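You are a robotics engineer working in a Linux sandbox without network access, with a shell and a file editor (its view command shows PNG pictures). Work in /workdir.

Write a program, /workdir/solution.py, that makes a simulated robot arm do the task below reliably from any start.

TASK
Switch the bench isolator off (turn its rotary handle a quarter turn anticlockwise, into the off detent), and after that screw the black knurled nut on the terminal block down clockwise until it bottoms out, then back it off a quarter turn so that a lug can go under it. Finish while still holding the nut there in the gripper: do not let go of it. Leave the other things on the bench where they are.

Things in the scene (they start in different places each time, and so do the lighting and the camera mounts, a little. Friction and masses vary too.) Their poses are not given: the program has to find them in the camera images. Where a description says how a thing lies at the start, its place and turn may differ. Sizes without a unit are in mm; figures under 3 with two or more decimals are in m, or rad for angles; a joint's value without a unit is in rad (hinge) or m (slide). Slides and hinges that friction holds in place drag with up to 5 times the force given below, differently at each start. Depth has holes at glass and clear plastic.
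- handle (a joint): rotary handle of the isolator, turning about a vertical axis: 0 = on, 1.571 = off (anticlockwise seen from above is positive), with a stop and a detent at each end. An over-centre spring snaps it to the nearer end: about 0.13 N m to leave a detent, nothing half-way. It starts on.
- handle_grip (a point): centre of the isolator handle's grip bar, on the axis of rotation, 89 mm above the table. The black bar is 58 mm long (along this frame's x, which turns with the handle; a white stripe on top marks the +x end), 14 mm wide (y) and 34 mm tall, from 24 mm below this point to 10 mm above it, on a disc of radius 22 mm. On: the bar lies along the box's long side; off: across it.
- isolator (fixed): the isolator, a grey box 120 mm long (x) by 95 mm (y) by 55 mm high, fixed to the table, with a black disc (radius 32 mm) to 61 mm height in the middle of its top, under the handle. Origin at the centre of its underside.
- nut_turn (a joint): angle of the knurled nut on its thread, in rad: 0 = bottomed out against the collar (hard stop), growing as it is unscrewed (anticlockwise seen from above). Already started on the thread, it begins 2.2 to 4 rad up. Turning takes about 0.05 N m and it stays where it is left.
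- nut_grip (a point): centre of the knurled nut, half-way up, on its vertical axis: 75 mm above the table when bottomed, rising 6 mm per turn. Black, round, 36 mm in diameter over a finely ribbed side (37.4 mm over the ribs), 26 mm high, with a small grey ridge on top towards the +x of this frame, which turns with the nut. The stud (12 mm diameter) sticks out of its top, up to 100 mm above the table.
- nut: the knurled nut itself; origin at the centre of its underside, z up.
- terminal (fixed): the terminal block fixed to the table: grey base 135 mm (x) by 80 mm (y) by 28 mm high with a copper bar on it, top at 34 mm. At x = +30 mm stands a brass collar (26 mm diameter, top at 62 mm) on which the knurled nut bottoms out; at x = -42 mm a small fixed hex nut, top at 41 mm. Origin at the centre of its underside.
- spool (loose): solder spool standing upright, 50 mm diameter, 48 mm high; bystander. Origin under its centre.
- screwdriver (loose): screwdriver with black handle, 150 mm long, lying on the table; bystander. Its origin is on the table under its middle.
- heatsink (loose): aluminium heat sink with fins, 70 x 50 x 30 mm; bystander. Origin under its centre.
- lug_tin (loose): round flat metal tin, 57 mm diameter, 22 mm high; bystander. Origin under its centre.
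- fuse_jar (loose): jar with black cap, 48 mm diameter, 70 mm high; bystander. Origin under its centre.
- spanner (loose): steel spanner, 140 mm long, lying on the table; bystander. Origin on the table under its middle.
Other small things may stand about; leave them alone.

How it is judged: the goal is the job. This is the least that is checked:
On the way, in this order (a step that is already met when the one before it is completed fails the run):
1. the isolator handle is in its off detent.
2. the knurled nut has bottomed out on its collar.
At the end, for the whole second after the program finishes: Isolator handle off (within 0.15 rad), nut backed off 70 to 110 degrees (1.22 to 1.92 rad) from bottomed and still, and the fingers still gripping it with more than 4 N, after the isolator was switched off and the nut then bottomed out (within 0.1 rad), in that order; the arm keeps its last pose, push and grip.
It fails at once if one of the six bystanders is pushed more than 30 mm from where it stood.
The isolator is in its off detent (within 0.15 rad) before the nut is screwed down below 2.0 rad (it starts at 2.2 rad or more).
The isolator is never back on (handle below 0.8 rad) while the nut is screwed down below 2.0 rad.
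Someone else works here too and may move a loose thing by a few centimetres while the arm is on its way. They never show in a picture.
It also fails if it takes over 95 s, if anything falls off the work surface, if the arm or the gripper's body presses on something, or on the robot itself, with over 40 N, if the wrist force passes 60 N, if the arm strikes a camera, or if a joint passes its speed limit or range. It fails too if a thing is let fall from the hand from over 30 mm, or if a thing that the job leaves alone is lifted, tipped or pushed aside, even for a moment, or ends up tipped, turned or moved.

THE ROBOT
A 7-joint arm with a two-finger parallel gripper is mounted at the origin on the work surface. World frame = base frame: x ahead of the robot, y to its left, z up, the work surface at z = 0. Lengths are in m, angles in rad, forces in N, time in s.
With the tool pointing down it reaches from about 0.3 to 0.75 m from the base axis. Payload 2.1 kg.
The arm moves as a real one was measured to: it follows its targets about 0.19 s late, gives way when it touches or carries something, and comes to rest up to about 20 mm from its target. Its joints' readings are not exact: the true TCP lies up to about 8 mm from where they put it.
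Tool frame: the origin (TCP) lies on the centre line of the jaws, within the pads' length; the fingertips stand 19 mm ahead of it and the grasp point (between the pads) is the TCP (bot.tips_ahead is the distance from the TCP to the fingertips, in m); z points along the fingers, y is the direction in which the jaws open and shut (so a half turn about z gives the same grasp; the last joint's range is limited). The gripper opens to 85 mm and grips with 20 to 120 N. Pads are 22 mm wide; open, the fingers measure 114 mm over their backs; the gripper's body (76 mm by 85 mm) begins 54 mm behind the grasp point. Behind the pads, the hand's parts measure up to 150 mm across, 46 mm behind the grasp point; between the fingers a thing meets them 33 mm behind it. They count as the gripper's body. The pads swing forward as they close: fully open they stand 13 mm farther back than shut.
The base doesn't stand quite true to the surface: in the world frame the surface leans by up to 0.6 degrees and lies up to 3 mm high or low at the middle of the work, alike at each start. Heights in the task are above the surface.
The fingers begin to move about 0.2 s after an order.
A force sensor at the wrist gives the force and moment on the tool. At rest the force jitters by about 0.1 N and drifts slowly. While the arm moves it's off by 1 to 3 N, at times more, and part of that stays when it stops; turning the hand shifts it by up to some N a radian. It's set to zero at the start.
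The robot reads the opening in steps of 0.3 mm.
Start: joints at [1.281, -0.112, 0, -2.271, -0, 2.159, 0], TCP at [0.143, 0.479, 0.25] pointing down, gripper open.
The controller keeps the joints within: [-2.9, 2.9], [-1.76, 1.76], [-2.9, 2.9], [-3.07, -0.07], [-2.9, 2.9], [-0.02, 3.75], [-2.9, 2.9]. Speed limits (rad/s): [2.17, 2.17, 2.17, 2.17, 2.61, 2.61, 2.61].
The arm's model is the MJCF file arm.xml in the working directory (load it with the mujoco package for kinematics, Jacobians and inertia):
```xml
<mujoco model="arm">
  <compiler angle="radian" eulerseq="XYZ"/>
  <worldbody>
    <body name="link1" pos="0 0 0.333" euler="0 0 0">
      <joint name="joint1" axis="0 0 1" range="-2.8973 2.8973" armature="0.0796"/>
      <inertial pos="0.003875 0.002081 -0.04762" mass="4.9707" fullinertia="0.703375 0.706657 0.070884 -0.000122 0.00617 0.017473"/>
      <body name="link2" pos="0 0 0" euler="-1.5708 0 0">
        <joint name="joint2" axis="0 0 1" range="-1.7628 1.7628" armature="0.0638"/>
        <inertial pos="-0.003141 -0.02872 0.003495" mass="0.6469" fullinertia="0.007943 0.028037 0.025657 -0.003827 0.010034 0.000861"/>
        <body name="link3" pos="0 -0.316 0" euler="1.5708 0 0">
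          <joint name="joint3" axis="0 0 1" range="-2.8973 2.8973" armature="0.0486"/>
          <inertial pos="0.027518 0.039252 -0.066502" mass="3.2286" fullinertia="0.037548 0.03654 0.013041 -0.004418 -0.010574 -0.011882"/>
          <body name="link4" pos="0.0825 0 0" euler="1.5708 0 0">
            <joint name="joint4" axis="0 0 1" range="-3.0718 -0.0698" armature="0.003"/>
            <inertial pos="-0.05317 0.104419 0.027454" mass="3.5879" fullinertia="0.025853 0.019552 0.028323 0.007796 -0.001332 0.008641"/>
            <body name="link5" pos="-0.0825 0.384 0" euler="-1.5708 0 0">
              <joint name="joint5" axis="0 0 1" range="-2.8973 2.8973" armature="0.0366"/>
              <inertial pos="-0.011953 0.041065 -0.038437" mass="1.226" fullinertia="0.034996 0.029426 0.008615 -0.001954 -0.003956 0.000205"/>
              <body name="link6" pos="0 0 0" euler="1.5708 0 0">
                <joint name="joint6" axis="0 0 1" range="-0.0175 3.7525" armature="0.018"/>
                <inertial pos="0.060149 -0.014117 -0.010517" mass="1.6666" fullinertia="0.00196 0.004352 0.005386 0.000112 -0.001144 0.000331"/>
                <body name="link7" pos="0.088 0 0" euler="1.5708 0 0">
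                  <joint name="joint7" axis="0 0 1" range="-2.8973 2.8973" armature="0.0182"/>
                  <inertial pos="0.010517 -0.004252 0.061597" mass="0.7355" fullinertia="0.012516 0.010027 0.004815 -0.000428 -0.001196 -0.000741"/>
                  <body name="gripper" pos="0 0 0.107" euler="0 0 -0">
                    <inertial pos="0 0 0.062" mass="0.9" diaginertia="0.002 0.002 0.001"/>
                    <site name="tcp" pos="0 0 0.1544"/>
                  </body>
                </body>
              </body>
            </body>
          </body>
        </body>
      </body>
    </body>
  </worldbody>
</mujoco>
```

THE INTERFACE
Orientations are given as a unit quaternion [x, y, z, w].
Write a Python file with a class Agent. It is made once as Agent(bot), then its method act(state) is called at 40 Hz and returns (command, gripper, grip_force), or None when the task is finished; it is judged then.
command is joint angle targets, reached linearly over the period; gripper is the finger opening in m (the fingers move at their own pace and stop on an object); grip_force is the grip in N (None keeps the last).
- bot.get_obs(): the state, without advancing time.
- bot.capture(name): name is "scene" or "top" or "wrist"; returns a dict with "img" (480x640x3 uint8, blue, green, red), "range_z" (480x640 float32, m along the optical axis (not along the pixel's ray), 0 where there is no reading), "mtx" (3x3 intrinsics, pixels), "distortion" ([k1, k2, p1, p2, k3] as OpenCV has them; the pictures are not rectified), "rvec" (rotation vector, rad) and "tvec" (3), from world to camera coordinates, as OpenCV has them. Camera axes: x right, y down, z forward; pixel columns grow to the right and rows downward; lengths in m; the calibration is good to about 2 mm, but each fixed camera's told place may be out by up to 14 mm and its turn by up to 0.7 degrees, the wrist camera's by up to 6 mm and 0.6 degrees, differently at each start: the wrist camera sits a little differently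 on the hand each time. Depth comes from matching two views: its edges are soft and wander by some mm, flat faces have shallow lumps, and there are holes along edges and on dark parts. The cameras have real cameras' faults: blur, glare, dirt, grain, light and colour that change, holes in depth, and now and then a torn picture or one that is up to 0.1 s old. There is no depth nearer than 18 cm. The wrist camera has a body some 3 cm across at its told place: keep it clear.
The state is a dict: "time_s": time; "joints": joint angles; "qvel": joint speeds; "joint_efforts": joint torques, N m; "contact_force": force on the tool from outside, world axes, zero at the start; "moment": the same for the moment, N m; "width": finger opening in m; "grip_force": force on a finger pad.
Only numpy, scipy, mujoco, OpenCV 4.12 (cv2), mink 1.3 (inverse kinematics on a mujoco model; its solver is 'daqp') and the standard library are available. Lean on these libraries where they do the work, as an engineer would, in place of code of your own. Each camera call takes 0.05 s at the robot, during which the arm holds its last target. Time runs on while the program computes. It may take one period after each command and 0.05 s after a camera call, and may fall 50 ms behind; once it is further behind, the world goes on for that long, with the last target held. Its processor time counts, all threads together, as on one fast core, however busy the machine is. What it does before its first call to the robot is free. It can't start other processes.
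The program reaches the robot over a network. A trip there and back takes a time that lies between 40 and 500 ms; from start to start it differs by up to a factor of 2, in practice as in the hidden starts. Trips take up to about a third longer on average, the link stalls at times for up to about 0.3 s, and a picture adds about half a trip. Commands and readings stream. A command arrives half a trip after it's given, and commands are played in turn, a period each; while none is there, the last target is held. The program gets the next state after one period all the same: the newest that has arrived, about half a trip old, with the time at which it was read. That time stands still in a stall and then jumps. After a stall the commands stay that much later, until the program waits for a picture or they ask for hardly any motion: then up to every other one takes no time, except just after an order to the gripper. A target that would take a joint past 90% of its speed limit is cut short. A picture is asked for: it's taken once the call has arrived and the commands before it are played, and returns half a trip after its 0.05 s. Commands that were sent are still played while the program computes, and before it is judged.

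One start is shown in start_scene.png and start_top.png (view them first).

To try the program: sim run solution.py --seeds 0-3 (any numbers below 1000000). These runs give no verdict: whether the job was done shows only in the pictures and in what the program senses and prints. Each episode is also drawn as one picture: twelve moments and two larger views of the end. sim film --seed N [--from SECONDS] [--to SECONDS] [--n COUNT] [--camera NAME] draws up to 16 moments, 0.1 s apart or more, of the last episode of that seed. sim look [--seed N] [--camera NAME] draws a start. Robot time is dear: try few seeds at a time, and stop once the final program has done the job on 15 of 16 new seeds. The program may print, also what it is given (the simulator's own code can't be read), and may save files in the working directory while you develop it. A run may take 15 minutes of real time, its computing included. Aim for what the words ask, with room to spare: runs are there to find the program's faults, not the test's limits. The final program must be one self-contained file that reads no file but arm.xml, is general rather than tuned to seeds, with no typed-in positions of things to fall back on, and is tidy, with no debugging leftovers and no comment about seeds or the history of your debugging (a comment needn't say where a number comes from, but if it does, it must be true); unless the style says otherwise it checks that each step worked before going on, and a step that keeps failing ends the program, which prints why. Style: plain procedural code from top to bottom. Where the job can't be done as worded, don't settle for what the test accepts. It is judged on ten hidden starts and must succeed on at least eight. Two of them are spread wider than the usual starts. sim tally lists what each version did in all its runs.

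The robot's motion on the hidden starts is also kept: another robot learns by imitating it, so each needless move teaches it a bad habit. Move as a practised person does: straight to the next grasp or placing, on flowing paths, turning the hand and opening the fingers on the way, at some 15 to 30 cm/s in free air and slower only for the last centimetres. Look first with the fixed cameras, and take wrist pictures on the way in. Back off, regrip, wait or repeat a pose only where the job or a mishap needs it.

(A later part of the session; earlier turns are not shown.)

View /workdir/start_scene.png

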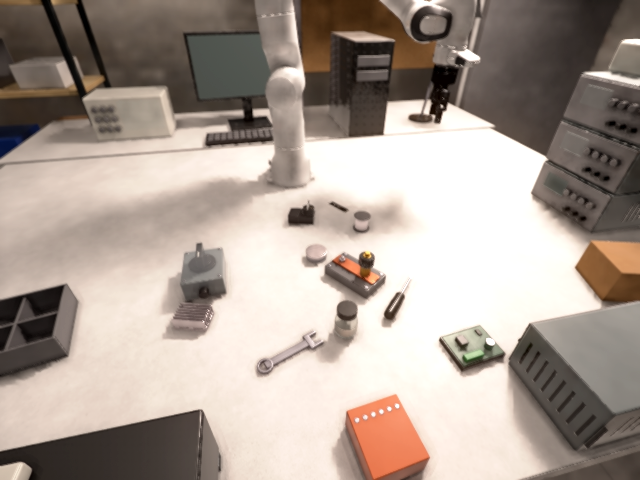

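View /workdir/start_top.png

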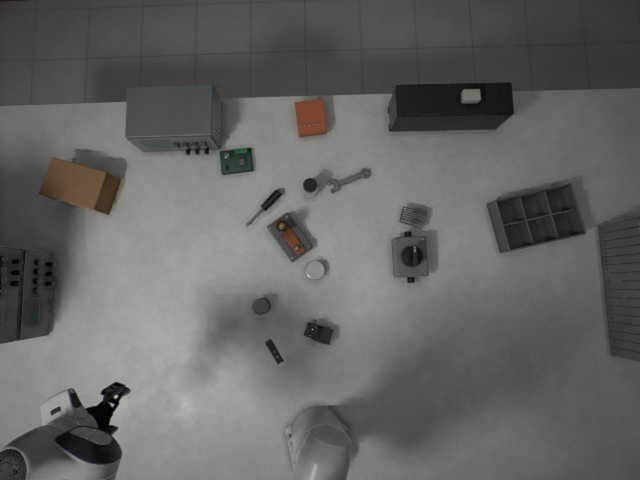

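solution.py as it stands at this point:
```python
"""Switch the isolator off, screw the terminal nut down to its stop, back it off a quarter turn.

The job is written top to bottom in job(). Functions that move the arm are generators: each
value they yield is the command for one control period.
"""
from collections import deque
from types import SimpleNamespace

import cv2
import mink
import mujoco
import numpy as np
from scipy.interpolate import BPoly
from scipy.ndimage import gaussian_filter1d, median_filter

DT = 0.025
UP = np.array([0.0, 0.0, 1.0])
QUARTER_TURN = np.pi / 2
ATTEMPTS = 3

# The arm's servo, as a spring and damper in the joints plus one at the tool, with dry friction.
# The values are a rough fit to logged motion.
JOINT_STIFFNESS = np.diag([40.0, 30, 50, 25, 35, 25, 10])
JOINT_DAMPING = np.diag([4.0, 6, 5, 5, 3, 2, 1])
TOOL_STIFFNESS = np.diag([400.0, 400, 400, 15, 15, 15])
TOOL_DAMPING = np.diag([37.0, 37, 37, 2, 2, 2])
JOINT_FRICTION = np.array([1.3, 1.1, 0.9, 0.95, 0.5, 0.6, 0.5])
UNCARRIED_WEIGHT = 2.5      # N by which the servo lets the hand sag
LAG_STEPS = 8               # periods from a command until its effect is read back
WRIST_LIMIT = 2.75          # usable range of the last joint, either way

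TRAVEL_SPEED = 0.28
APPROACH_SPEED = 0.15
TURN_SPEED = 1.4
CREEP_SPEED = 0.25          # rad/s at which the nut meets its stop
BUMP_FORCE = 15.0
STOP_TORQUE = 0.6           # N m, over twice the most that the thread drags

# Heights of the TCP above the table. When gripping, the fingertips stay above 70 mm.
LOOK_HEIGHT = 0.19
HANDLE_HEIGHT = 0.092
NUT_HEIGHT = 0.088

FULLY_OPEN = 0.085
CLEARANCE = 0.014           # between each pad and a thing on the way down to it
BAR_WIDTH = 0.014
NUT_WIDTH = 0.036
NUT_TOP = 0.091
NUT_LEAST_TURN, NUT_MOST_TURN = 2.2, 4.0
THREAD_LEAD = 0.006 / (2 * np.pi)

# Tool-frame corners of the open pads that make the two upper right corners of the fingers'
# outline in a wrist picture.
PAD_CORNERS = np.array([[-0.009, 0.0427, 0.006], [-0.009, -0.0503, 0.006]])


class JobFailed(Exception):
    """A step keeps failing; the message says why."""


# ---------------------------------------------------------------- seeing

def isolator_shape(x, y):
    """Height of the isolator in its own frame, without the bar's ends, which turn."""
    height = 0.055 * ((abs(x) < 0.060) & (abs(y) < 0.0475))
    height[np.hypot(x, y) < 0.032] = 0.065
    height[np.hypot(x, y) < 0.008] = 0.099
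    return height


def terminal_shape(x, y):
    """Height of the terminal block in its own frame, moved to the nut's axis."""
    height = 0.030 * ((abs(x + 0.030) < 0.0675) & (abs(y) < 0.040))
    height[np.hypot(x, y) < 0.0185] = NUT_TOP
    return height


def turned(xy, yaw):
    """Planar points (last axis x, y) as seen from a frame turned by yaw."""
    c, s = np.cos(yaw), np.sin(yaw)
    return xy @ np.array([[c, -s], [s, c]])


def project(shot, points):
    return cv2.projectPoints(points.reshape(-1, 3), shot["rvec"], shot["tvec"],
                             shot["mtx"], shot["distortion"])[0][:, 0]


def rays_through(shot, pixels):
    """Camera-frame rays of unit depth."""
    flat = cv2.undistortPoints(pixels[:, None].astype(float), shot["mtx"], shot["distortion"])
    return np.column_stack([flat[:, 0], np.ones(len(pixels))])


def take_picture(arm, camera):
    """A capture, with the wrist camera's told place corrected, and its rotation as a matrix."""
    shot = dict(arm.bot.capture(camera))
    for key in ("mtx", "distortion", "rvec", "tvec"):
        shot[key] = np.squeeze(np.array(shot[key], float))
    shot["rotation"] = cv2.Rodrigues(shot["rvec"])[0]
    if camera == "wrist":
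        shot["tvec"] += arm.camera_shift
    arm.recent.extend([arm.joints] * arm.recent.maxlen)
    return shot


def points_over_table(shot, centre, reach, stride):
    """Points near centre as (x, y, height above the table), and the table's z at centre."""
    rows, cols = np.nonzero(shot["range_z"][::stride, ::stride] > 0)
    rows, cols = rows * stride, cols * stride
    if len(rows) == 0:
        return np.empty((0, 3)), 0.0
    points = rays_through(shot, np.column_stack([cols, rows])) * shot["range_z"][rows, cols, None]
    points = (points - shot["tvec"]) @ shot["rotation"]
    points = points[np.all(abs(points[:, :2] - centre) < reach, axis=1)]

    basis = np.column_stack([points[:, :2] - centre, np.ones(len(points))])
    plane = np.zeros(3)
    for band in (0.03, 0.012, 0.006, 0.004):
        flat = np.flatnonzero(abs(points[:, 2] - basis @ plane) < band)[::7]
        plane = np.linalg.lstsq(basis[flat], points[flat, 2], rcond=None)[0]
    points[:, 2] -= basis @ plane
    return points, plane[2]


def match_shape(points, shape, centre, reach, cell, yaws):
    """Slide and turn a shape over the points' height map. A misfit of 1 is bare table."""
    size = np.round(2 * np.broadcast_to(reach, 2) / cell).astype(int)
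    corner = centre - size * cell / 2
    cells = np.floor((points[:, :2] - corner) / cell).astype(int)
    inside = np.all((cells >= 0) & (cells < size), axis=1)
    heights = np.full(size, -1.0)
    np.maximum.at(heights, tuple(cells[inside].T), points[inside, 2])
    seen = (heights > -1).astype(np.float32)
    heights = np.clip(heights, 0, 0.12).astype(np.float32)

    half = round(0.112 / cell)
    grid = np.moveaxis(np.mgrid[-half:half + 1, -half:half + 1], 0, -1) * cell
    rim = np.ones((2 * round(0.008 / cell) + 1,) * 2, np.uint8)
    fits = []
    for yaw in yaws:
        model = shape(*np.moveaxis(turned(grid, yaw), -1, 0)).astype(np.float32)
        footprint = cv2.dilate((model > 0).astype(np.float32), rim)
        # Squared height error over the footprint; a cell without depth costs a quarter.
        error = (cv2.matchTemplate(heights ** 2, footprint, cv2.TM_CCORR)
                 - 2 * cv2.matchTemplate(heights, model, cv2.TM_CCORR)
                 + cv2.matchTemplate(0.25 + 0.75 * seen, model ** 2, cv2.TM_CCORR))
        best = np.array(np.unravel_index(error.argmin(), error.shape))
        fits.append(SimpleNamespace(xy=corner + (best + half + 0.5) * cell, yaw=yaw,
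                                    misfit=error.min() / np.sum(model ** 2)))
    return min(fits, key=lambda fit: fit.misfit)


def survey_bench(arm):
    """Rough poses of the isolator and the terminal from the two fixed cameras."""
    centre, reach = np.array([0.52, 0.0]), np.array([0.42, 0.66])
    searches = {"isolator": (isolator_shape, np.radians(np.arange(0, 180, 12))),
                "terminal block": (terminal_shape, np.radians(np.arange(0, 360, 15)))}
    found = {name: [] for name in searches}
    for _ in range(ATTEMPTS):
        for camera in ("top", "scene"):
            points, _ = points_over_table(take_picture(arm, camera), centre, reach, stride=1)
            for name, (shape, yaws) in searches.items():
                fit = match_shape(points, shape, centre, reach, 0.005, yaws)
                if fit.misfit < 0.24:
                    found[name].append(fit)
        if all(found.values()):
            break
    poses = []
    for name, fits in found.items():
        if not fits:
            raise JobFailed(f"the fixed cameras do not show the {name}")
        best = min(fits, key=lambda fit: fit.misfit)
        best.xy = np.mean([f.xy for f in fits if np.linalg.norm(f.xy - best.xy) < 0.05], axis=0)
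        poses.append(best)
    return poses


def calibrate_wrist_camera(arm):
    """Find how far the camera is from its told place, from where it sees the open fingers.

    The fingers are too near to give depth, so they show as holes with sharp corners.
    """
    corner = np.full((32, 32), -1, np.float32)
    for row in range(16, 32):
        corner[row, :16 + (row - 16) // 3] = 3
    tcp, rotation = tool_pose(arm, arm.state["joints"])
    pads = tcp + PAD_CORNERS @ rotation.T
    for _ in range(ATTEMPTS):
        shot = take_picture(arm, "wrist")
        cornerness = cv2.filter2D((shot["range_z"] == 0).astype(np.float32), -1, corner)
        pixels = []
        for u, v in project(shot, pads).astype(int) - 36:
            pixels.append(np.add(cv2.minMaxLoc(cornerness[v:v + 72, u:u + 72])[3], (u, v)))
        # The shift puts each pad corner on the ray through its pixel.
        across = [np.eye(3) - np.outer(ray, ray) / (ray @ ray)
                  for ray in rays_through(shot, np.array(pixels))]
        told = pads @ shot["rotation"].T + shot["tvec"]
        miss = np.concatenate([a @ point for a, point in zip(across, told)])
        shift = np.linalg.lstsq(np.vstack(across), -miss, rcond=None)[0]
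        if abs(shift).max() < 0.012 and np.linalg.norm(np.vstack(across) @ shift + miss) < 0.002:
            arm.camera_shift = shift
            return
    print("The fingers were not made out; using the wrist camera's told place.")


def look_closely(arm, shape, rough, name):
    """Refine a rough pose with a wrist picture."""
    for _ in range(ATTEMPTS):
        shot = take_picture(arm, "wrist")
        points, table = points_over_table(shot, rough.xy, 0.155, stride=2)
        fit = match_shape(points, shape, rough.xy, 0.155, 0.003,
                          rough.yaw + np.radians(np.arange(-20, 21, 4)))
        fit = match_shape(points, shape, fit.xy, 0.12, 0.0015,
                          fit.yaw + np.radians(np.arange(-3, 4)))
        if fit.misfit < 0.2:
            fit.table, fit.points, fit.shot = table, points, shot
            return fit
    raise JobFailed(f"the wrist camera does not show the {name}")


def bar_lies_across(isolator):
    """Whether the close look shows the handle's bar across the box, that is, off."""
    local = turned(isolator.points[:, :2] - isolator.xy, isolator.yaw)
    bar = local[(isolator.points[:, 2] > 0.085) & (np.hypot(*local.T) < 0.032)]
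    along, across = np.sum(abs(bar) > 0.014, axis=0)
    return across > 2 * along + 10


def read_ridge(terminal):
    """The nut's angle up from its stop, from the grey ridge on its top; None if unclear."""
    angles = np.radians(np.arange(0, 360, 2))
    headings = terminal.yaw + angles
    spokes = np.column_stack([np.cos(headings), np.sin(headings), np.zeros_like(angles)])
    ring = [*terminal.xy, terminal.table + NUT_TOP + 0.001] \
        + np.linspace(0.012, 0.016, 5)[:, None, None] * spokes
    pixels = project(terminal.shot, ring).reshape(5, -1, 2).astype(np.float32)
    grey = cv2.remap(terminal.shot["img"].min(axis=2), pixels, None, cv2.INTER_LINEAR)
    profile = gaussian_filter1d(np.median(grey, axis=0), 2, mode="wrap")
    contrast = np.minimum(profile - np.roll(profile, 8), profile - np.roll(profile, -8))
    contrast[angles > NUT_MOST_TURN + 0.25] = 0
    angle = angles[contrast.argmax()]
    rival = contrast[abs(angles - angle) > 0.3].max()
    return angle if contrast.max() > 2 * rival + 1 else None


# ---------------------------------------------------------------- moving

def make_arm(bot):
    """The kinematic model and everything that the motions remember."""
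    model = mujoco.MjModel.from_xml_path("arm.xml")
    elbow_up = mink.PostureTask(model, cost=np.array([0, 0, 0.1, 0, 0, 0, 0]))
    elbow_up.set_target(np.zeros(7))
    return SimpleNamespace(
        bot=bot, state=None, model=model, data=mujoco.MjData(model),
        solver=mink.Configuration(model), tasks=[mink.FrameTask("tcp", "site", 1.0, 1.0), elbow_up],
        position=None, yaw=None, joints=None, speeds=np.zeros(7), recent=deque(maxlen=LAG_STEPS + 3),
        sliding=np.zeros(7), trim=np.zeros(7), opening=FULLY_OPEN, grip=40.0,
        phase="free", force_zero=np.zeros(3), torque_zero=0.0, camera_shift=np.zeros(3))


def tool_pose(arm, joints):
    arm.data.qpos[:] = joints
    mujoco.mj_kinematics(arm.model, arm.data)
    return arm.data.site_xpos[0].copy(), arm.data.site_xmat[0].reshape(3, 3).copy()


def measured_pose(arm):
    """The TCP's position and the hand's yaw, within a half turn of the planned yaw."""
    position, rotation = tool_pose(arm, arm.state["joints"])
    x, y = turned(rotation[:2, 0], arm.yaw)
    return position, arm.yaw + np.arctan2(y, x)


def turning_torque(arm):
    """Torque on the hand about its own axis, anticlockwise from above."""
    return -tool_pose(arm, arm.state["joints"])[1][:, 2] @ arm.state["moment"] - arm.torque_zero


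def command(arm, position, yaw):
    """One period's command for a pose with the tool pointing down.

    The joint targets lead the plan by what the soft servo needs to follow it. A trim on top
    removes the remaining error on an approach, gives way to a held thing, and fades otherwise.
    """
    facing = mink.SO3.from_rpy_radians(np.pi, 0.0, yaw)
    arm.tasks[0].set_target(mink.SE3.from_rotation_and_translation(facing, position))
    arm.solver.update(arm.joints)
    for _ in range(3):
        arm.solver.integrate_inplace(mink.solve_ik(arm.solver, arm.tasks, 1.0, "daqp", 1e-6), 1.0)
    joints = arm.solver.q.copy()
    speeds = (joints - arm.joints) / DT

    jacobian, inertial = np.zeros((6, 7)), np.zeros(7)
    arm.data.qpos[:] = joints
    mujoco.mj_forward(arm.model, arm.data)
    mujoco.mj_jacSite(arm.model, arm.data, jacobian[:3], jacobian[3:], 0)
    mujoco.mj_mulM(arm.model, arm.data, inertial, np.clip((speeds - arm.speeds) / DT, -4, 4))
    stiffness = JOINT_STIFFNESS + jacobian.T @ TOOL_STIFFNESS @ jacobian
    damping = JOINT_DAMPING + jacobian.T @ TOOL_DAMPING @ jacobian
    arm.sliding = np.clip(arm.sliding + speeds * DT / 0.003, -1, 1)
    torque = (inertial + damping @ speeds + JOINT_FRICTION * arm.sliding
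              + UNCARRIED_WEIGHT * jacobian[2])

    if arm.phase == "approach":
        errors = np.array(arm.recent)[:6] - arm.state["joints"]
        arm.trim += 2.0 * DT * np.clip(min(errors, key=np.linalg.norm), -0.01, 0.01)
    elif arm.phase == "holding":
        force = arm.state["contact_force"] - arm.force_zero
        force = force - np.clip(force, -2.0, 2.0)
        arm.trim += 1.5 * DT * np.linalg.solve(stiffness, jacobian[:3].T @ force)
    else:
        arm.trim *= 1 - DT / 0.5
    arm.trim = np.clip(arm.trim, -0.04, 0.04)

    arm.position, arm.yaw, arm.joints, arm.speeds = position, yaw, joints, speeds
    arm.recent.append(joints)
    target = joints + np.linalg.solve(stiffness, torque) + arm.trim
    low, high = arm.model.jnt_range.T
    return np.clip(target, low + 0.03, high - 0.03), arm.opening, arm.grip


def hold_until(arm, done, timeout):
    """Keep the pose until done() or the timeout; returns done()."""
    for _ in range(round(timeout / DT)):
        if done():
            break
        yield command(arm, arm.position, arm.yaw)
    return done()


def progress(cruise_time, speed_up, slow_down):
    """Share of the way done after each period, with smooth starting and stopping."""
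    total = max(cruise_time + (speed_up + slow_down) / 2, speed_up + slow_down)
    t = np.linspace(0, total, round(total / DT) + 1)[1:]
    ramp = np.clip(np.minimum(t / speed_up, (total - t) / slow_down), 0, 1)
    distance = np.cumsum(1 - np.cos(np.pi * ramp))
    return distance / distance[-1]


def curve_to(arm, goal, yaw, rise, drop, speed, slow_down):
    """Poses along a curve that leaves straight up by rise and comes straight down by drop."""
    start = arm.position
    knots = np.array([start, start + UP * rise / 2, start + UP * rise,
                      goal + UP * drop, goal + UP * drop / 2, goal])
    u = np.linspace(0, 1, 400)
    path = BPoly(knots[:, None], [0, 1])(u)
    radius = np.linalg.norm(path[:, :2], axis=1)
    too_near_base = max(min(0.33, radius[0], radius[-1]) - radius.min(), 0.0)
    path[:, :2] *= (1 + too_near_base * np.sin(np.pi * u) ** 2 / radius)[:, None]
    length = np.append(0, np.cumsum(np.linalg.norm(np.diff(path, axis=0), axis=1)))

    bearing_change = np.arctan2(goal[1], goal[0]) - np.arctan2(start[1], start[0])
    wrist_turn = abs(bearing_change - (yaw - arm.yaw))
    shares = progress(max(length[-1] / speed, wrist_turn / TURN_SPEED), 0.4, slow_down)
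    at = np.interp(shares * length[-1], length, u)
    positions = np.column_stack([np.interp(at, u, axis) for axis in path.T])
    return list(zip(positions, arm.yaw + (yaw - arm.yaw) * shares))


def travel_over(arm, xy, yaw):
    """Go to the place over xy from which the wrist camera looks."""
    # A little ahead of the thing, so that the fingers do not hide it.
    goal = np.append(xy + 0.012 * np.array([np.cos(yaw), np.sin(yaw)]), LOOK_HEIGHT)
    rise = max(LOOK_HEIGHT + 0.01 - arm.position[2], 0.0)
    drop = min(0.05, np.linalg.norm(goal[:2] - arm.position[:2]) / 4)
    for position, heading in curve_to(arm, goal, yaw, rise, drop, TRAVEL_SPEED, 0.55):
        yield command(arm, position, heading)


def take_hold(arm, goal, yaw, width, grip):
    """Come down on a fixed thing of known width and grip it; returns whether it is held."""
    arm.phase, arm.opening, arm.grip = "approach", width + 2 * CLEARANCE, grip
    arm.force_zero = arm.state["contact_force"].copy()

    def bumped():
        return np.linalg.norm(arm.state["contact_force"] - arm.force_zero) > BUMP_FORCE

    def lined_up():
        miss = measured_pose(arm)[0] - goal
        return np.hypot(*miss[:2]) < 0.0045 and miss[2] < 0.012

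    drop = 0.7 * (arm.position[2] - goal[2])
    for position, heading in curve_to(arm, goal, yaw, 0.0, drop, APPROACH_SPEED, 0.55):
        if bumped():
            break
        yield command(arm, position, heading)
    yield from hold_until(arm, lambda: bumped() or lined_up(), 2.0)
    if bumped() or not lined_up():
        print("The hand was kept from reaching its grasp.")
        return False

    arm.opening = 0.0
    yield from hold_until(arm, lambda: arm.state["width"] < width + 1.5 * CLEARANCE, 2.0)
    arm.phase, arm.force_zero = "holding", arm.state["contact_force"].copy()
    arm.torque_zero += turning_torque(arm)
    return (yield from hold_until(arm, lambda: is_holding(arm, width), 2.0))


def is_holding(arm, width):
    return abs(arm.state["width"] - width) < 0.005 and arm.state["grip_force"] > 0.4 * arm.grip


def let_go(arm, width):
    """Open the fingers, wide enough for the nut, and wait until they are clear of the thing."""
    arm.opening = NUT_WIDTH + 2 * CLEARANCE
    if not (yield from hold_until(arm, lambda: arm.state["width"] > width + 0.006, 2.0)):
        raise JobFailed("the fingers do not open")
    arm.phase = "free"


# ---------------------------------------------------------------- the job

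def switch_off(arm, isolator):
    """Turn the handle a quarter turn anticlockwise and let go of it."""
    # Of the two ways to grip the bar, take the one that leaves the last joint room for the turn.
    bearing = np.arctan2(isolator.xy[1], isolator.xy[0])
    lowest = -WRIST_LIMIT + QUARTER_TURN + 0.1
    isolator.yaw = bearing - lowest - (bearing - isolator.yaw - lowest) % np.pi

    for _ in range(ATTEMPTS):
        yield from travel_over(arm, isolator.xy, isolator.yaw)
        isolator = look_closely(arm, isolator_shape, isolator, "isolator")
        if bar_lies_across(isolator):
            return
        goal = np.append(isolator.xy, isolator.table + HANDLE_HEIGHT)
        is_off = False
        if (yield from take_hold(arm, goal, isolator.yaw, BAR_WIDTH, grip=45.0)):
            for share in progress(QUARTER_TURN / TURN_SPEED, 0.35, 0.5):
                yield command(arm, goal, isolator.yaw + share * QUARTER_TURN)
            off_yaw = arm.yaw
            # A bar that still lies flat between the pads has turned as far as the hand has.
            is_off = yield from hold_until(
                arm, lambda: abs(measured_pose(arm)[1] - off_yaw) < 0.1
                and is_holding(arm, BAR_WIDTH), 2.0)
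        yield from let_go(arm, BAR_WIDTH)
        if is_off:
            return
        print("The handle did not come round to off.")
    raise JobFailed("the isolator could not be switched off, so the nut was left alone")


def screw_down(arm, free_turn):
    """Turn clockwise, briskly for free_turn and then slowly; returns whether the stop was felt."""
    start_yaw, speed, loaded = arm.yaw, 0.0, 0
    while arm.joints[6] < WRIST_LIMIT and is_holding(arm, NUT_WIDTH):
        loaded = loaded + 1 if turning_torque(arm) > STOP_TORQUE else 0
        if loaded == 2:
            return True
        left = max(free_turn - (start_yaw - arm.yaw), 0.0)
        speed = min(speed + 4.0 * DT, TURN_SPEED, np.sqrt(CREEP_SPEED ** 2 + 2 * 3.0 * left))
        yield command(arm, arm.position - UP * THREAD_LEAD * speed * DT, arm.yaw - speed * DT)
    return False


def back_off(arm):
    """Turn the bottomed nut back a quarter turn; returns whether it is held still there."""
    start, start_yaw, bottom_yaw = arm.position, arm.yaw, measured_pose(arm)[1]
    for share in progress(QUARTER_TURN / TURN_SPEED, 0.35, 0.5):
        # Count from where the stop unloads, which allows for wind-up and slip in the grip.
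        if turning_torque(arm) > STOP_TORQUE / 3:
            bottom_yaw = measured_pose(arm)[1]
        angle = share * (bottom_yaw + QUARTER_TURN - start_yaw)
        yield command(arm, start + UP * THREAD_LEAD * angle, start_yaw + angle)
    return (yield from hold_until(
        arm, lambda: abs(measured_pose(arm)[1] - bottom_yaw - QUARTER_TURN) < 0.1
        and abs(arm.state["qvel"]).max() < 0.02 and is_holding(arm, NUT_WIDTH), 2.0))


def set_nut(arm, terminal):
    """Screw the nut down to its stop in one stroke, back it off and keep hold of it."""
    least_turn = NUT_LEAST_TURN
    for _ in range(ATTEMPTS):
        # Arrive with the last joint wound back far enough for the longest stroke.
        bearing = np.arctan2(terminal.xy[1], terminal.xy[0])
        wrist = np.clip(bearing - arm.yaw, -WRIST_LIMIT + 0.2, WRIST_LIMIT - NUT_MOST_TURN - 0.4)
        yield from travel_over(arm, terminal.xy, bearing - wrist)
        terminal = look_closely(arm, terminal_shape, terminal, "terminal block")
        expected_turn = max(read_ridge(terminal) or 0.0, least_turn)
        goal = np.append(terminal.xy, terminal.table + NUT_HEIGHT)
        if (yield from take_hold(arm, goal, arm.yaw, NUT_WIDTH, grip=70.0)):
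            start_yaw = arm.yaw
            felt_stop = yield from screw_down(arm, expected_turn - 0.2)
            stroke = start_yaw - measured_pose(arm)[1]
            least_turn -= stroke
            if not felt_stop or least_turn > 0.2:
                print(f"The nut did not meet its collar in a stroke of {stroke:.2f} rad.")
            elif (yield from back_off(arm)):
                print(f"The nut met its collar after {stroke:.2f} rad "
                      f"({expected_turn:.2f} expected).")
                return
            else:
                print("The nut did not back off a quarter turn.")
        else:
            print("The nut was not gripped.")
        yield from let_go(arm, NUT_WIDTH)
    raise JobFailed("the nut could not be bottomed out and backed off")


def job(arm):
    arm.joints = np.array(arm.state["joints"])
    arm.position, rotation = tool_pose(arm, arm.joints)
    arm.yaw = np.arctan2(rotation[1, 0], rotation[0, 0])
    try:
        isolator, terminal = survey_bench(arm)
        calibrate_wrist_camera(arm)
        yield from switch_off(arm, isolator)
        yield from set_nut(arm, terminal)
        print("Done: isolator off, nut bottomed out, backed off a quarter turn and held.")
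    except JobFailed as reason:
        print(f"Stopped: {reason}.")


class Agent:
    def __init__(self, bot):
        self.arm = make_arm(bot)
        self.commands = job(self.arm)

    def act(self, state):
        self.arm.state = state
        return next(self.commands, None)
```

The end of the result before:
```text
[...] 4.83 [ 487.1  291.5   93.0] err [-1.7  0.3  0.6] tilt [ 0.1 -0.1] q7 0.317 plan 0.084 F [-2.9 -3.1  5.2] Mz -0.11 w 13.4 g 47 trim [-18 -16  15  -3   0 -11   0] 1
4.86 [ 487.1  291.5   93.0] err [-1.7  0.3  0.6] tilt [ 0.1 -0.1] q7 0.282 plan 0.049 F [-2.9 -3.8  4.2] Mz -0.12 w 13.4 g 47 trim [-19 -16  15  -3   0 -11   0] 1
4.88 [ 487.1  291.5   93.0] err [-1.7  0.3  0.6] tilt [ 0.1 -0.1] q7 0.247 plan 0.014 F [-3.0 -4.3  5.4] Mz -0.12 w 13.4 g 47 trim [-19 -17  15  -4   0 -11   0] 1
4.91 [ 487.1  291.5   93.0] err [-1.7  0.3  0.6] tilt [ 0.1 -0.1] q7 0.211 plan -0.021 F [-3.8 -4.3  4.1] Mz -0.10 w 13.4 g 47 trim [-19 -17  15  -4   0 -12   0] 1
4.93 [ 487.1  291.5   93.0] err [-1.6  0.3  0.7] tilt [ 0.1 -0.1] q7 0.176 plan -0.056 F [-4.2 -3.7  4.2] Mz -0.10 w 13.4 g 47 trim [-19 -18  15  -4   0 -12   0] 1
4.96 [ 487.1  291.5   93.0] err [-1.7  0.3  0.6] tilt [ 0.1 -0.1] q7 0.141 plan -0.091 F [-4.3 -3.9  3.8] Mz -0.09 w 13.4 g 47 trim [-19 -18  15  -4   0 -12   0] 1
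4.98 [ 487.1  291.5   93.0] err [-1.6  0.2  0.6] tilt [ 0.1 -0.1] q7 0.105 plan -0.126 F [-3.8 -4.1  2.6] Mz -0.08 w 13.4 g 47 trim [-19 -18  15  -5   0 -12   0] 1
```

```bash
cd /workdir; python - <<'E'
s=open('solution.py').read()
def rep(a,b):
    global s
    assert s.count(a)==1,a
    s=s.replace(a,b)
rep("LAG_STEPS = 8               # periods from a command until its effect is read back\n","LONGEST_LAG = 28            # periods by which a reading may trail the plan, stalls included\n")
rep("""        position=None, yaw=None, joints=None, speeds=np.zeros(7), recent=deque(maxlen=LAG_STEPS + 3),
        sliding=np.zeros(7), trim=np.zeros(7), opening=FULLY_OPEN, grip=40.0,
""","""        position=None, yaw=None, joints=None, speeds=np.zeros(7), recent=deque(maxlen=LONGEST_LAG),
        sliding=np.zeros(7), trim=np.zeros(7), opening=FULLY_OPEN, grip=40.0,
""")
rep("""        errors = np.array(arm.recent)[:6] - arm.state["joints"]
""","""        # Measured from the nearest of the recent poses, so that being late is no error.
        errors = np.array(arm.recent) - arm.state["joints"]
""")
rep("arm.recent.extend([arm.joints] * arm.recent.maxlen)","arm.recent.extend([arm.joints] * LONGEST_LAG)     # the arm has caught up meanwhile")
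rep("""# Tool-frame corners of the open pads that make the two upper right corners of the fingers'
# outline in a wrist picture.
PAD_CORNERS = np.array([[-0.009, 0.0427, 0.006], [-0.009, -0.0503, 0.006]])""","""# Tool-frame points at which the wrist camera sees the upper right corner of each open finger.
PAD_CORNERS = np.array([[-0.009, 0.041, 0.006], [-0.009, -0.052, 0.006]])""")
open('solution.py','w').write(s)
E
cat > t3.py <<'E'
# kinematic sweep of extreme placements with an ideal arm
import numpy as np, solution as S, itertools
from types import SimpleNamespace as N
rng=np.random.default_rng(0); lim=np.array([2.17]*4+[2.61]*3); worst=0; margin=9; err=0; cw=0; rmin=9
for k in range(60):
    a=S.make_arm(None); a.joints=np.array([1.281,-.106,0,-2.271,0,2.159,0]); a.position,R=S.tool_pose(a,a.joints); a.yaw=np.arctan2(R[1,0],R[0,0]); a.recent.append(a.joints)
    pl=lambda sg:(lambda r,b:np.array([r*np.cos(b),r*np.sin(b)]))(rng.choice([.32,.45,.6,.76]),sg*rng.uniform(.15,.95))
    sg=rng.choice([-1,1]); iso=N(xy=pl(sg),yaw=rng.uniform(0,np.pi),table=0); ter=N(xy=pl(-sg),yaw=0,table=0); turn=rng.choice([2.2,4.])
    S.look_closely=lambda arm,sh,r,n:r; S.bar_lies_across=lambda i:False; S.read_ridge=lambda t:turn
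    a.state=dict(joints=a.joints,qvel=np.zeros(7),contact_force=np.zeros(3),moment=np.zeros(3),width=.085,grip_force=0); Q=[];C=[];y0=None
    for stage,g in enumerate((S.switch_off(a,iso),S.set_nut(a,ter))):
        for c in g:
            w=(.014,.035)[stage]; hold=c[1]==0
            if stage and hold and y0 is None: y0=a.yaw
            a.state.update(joints=a.joints,width=max(c[1],w),grip_force=c[2]*hold,moment=np.array([0,0,1.*(y0 is not None and y0-a.yaw>turn)]))
            Q.append(a.joints);C.append(c[0]); err=max(err,np.linalg.norm(S.tool_pose(a,a.joints)[0]-a.position)); rmin=min(rmin,np.hypot(*a.position[:2]))
    Q=np.array(Q);C=np.array(C); worst=max(worst,(abs(np.diff(Q,axis=0))/.025/lim).max()); cw=max(cw,np.percentile((abs(np.diff(C,axis=0))/.025/lim).max(1),99))
    lo,hi=a.model.jnt_range.T; margin=min(margin,np.minimum(C-lo,hi-C).min())
print('plan speed',worst,'cmd speed p99',cw,'range margin',margin,'ik err',err,'rmin',rmin)
E
python t3.py | grep -v "met its collar after"
cat > fault.txt <<'E'

_th=take_hold; _n=[0]
def take_hold(arm,goal,yaw,width,grip):
    _n[0]+=1
    if _n[0]==1: goal=goal+[0,0,0.04]
    if _n[0]==3: goal=goal+0.022*np.array([np.cos(yaw),np.sin(yaw),0])
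    return (yield from _th(arm,goal,yaw,width,grip))
def read_ridge(t): return 4.25
E
cat solution.py wrap.txt fault.txt > devf.py; sim run devf.py --seeds 3,6 | tee out.txt; python summ.py $(grep -o 'r_[0-9]*' out.txt | cut -c3-)
```

View /workdir/pics/a.png

```text
plan speed 0.688161853509338 cmd speed p99 0.8341057709228346 range margin 0.06552168845304829 ik err 6.6871630076488225e-12 rmin 0.29278732426560317
seed 3: ran (27.21 s, 0.17 s of it while the program computed)
  peaks (forces smoothed over 0.04 s; joint_speed as a share of its limit): {'wrist_N': 15.08, 'joint_speed': 0.62}
  printed:
    3.66 isolator [ 0.4198 -0.1808] moved [ 2.2 -0.8] yaw 0.33 misfit 0.079 table -0.0011 
    The handle did not come round to off.
    8.49 isolator [ 0.4205 -0.18  ] moved [0.7 0.7] yaw 0.33 misfit 0.076 table -0.0010 
    14.62 terminal block [0.5592 0.2612] moved [6.8 3.8] yaw 5.93 misfit 0.073 table 0.0000 ridge 2.9321531433504737
    The nut was not gripped.
    19.66 terminal block [0.5585 0.2605] moved [-0.8 -0.7] yaw 5.92 misfit 0.072 table 0.0001 ridge 2.8623399732707004
    The nut met its collar after 2.98 rad (4.25 expected).
    Done: isolator off, nut bottomed out, backed off a quarter turn and held.
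    final ridge None shift [-1.   0.3 -5.4]
    /workdir/data/r_4197.pkl
seed 6: ran (25.76 s, 0.15 s of it while the program computed)
  peaks (forces smoothed over 0.04 s; joint_speed as a share of its limit): {'wrist_N': 9.04, 'joint_speed': 0.74}
  printed:
    2.64 isolator [0.4328 0.1402] moved [5.2 5.3] yaw 0.05 misfit 0.072 table -0.0001 
    The handle did not come round to off.
    7.62 isolator [0.4335 0.1395] moved [ 0.7 -0.7] yaw 0.05 misfit 0.076 table -0.0001 
    13.01 terminal block [ 0.5712 -0.1438] moved [ 3.8 -3.8] yaw 5.88 misfit 0.063 table -0.0005 ridge 2.3387411976724017
    The nut was not gripped.
    18.18 terminal block [ 0.5705 -0.1445] moved [-0.8 -0.8] yaw 5.86 misfit 0.066 table -0.0004 ridge 2.303834612632515
    The nut met its collar after 2.38 rad (4.25 expected).
    Done: isolator off, nut bottomed out, backed off a quarter turn and held.
    final ridge 0.2792526803190927 shift [ 0.7  1.6 -6.4]
    /workdir/data/r_4327.pkl
seed 3 drawn, picture: /workdir/pics/film_22_3.png
seed 6 drawn, picture: /workdir/pics/film_22_6.png
2 run
4197 max dt 0.27
  err(tool) [-0.7 -0.6 -0.1] drag [-0.0 -0.1  0.1] F peak 0 med 0.2 Mz -0.01..0.01 med -0.00 w 0.0 q7 -0.74 max -0.74 end -0.74 
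  err(tool) [-1.9  1.4 -0.7] drag [ 0.5 -2.2 -0.0] F peak 26 med 3.1 Mz -0.20..0.12 med -0.00 w 13.4 q7 -0.74 max -0.74 end -2.31 
  err(tool) [-0.2 -0.7 -0.7] drag [-0.1  0.2  0.1] F peak 7 med 4.5 Mz -0.05..0.03 med -0.01 w 26.1 q7 -1.61 max -1.61 end -1.61 
  err(tool) [-0.7 -0.3 -1.6] drag [-0.0  0.0 -0.2] F peak 9 med 4.0 Mz -0.11..2.68 med 0.05 w 33.9 q7 -1.65 max 1.51 end -0.19 backoff 1.51
4327 max dt 0.36
  err(tool) [-1.3 -1.5  0.7] drag [ 0.0 -0.0 -0.0] F peak 0 med 0.3 Mz -0.00..0.02 med 0.01 w 0.0 q7 0.26 max 0.26 end 0.26 
  err(tool) [-0.7 -0.9 -0.4] drag [-0.0 -0.0  0.0] F peak 10 med 5.0 Mz -0.17..0.13 med -0.04 w 13.4 q7 0.26 max 0.26 end -1.30 
  err(tool) [ 1.2  0.2 -0.3] drag [-0.3  0.1 -0.2] F peak 8 med 4.3 Mz -0.04..0.00 med -0.02 w 24.3 q7 -1.83 max -1.83 end -1.83 
  err(tool) [ 0.1 -0.4 -2.4] drag [-0.0  0.5 -0.2] F peak 16 med 4.2 Mz -0.07..3.22 med 0.06 w 33.9 q7 -1.87 max 0.88 end -0.84 backoff 1.29
```

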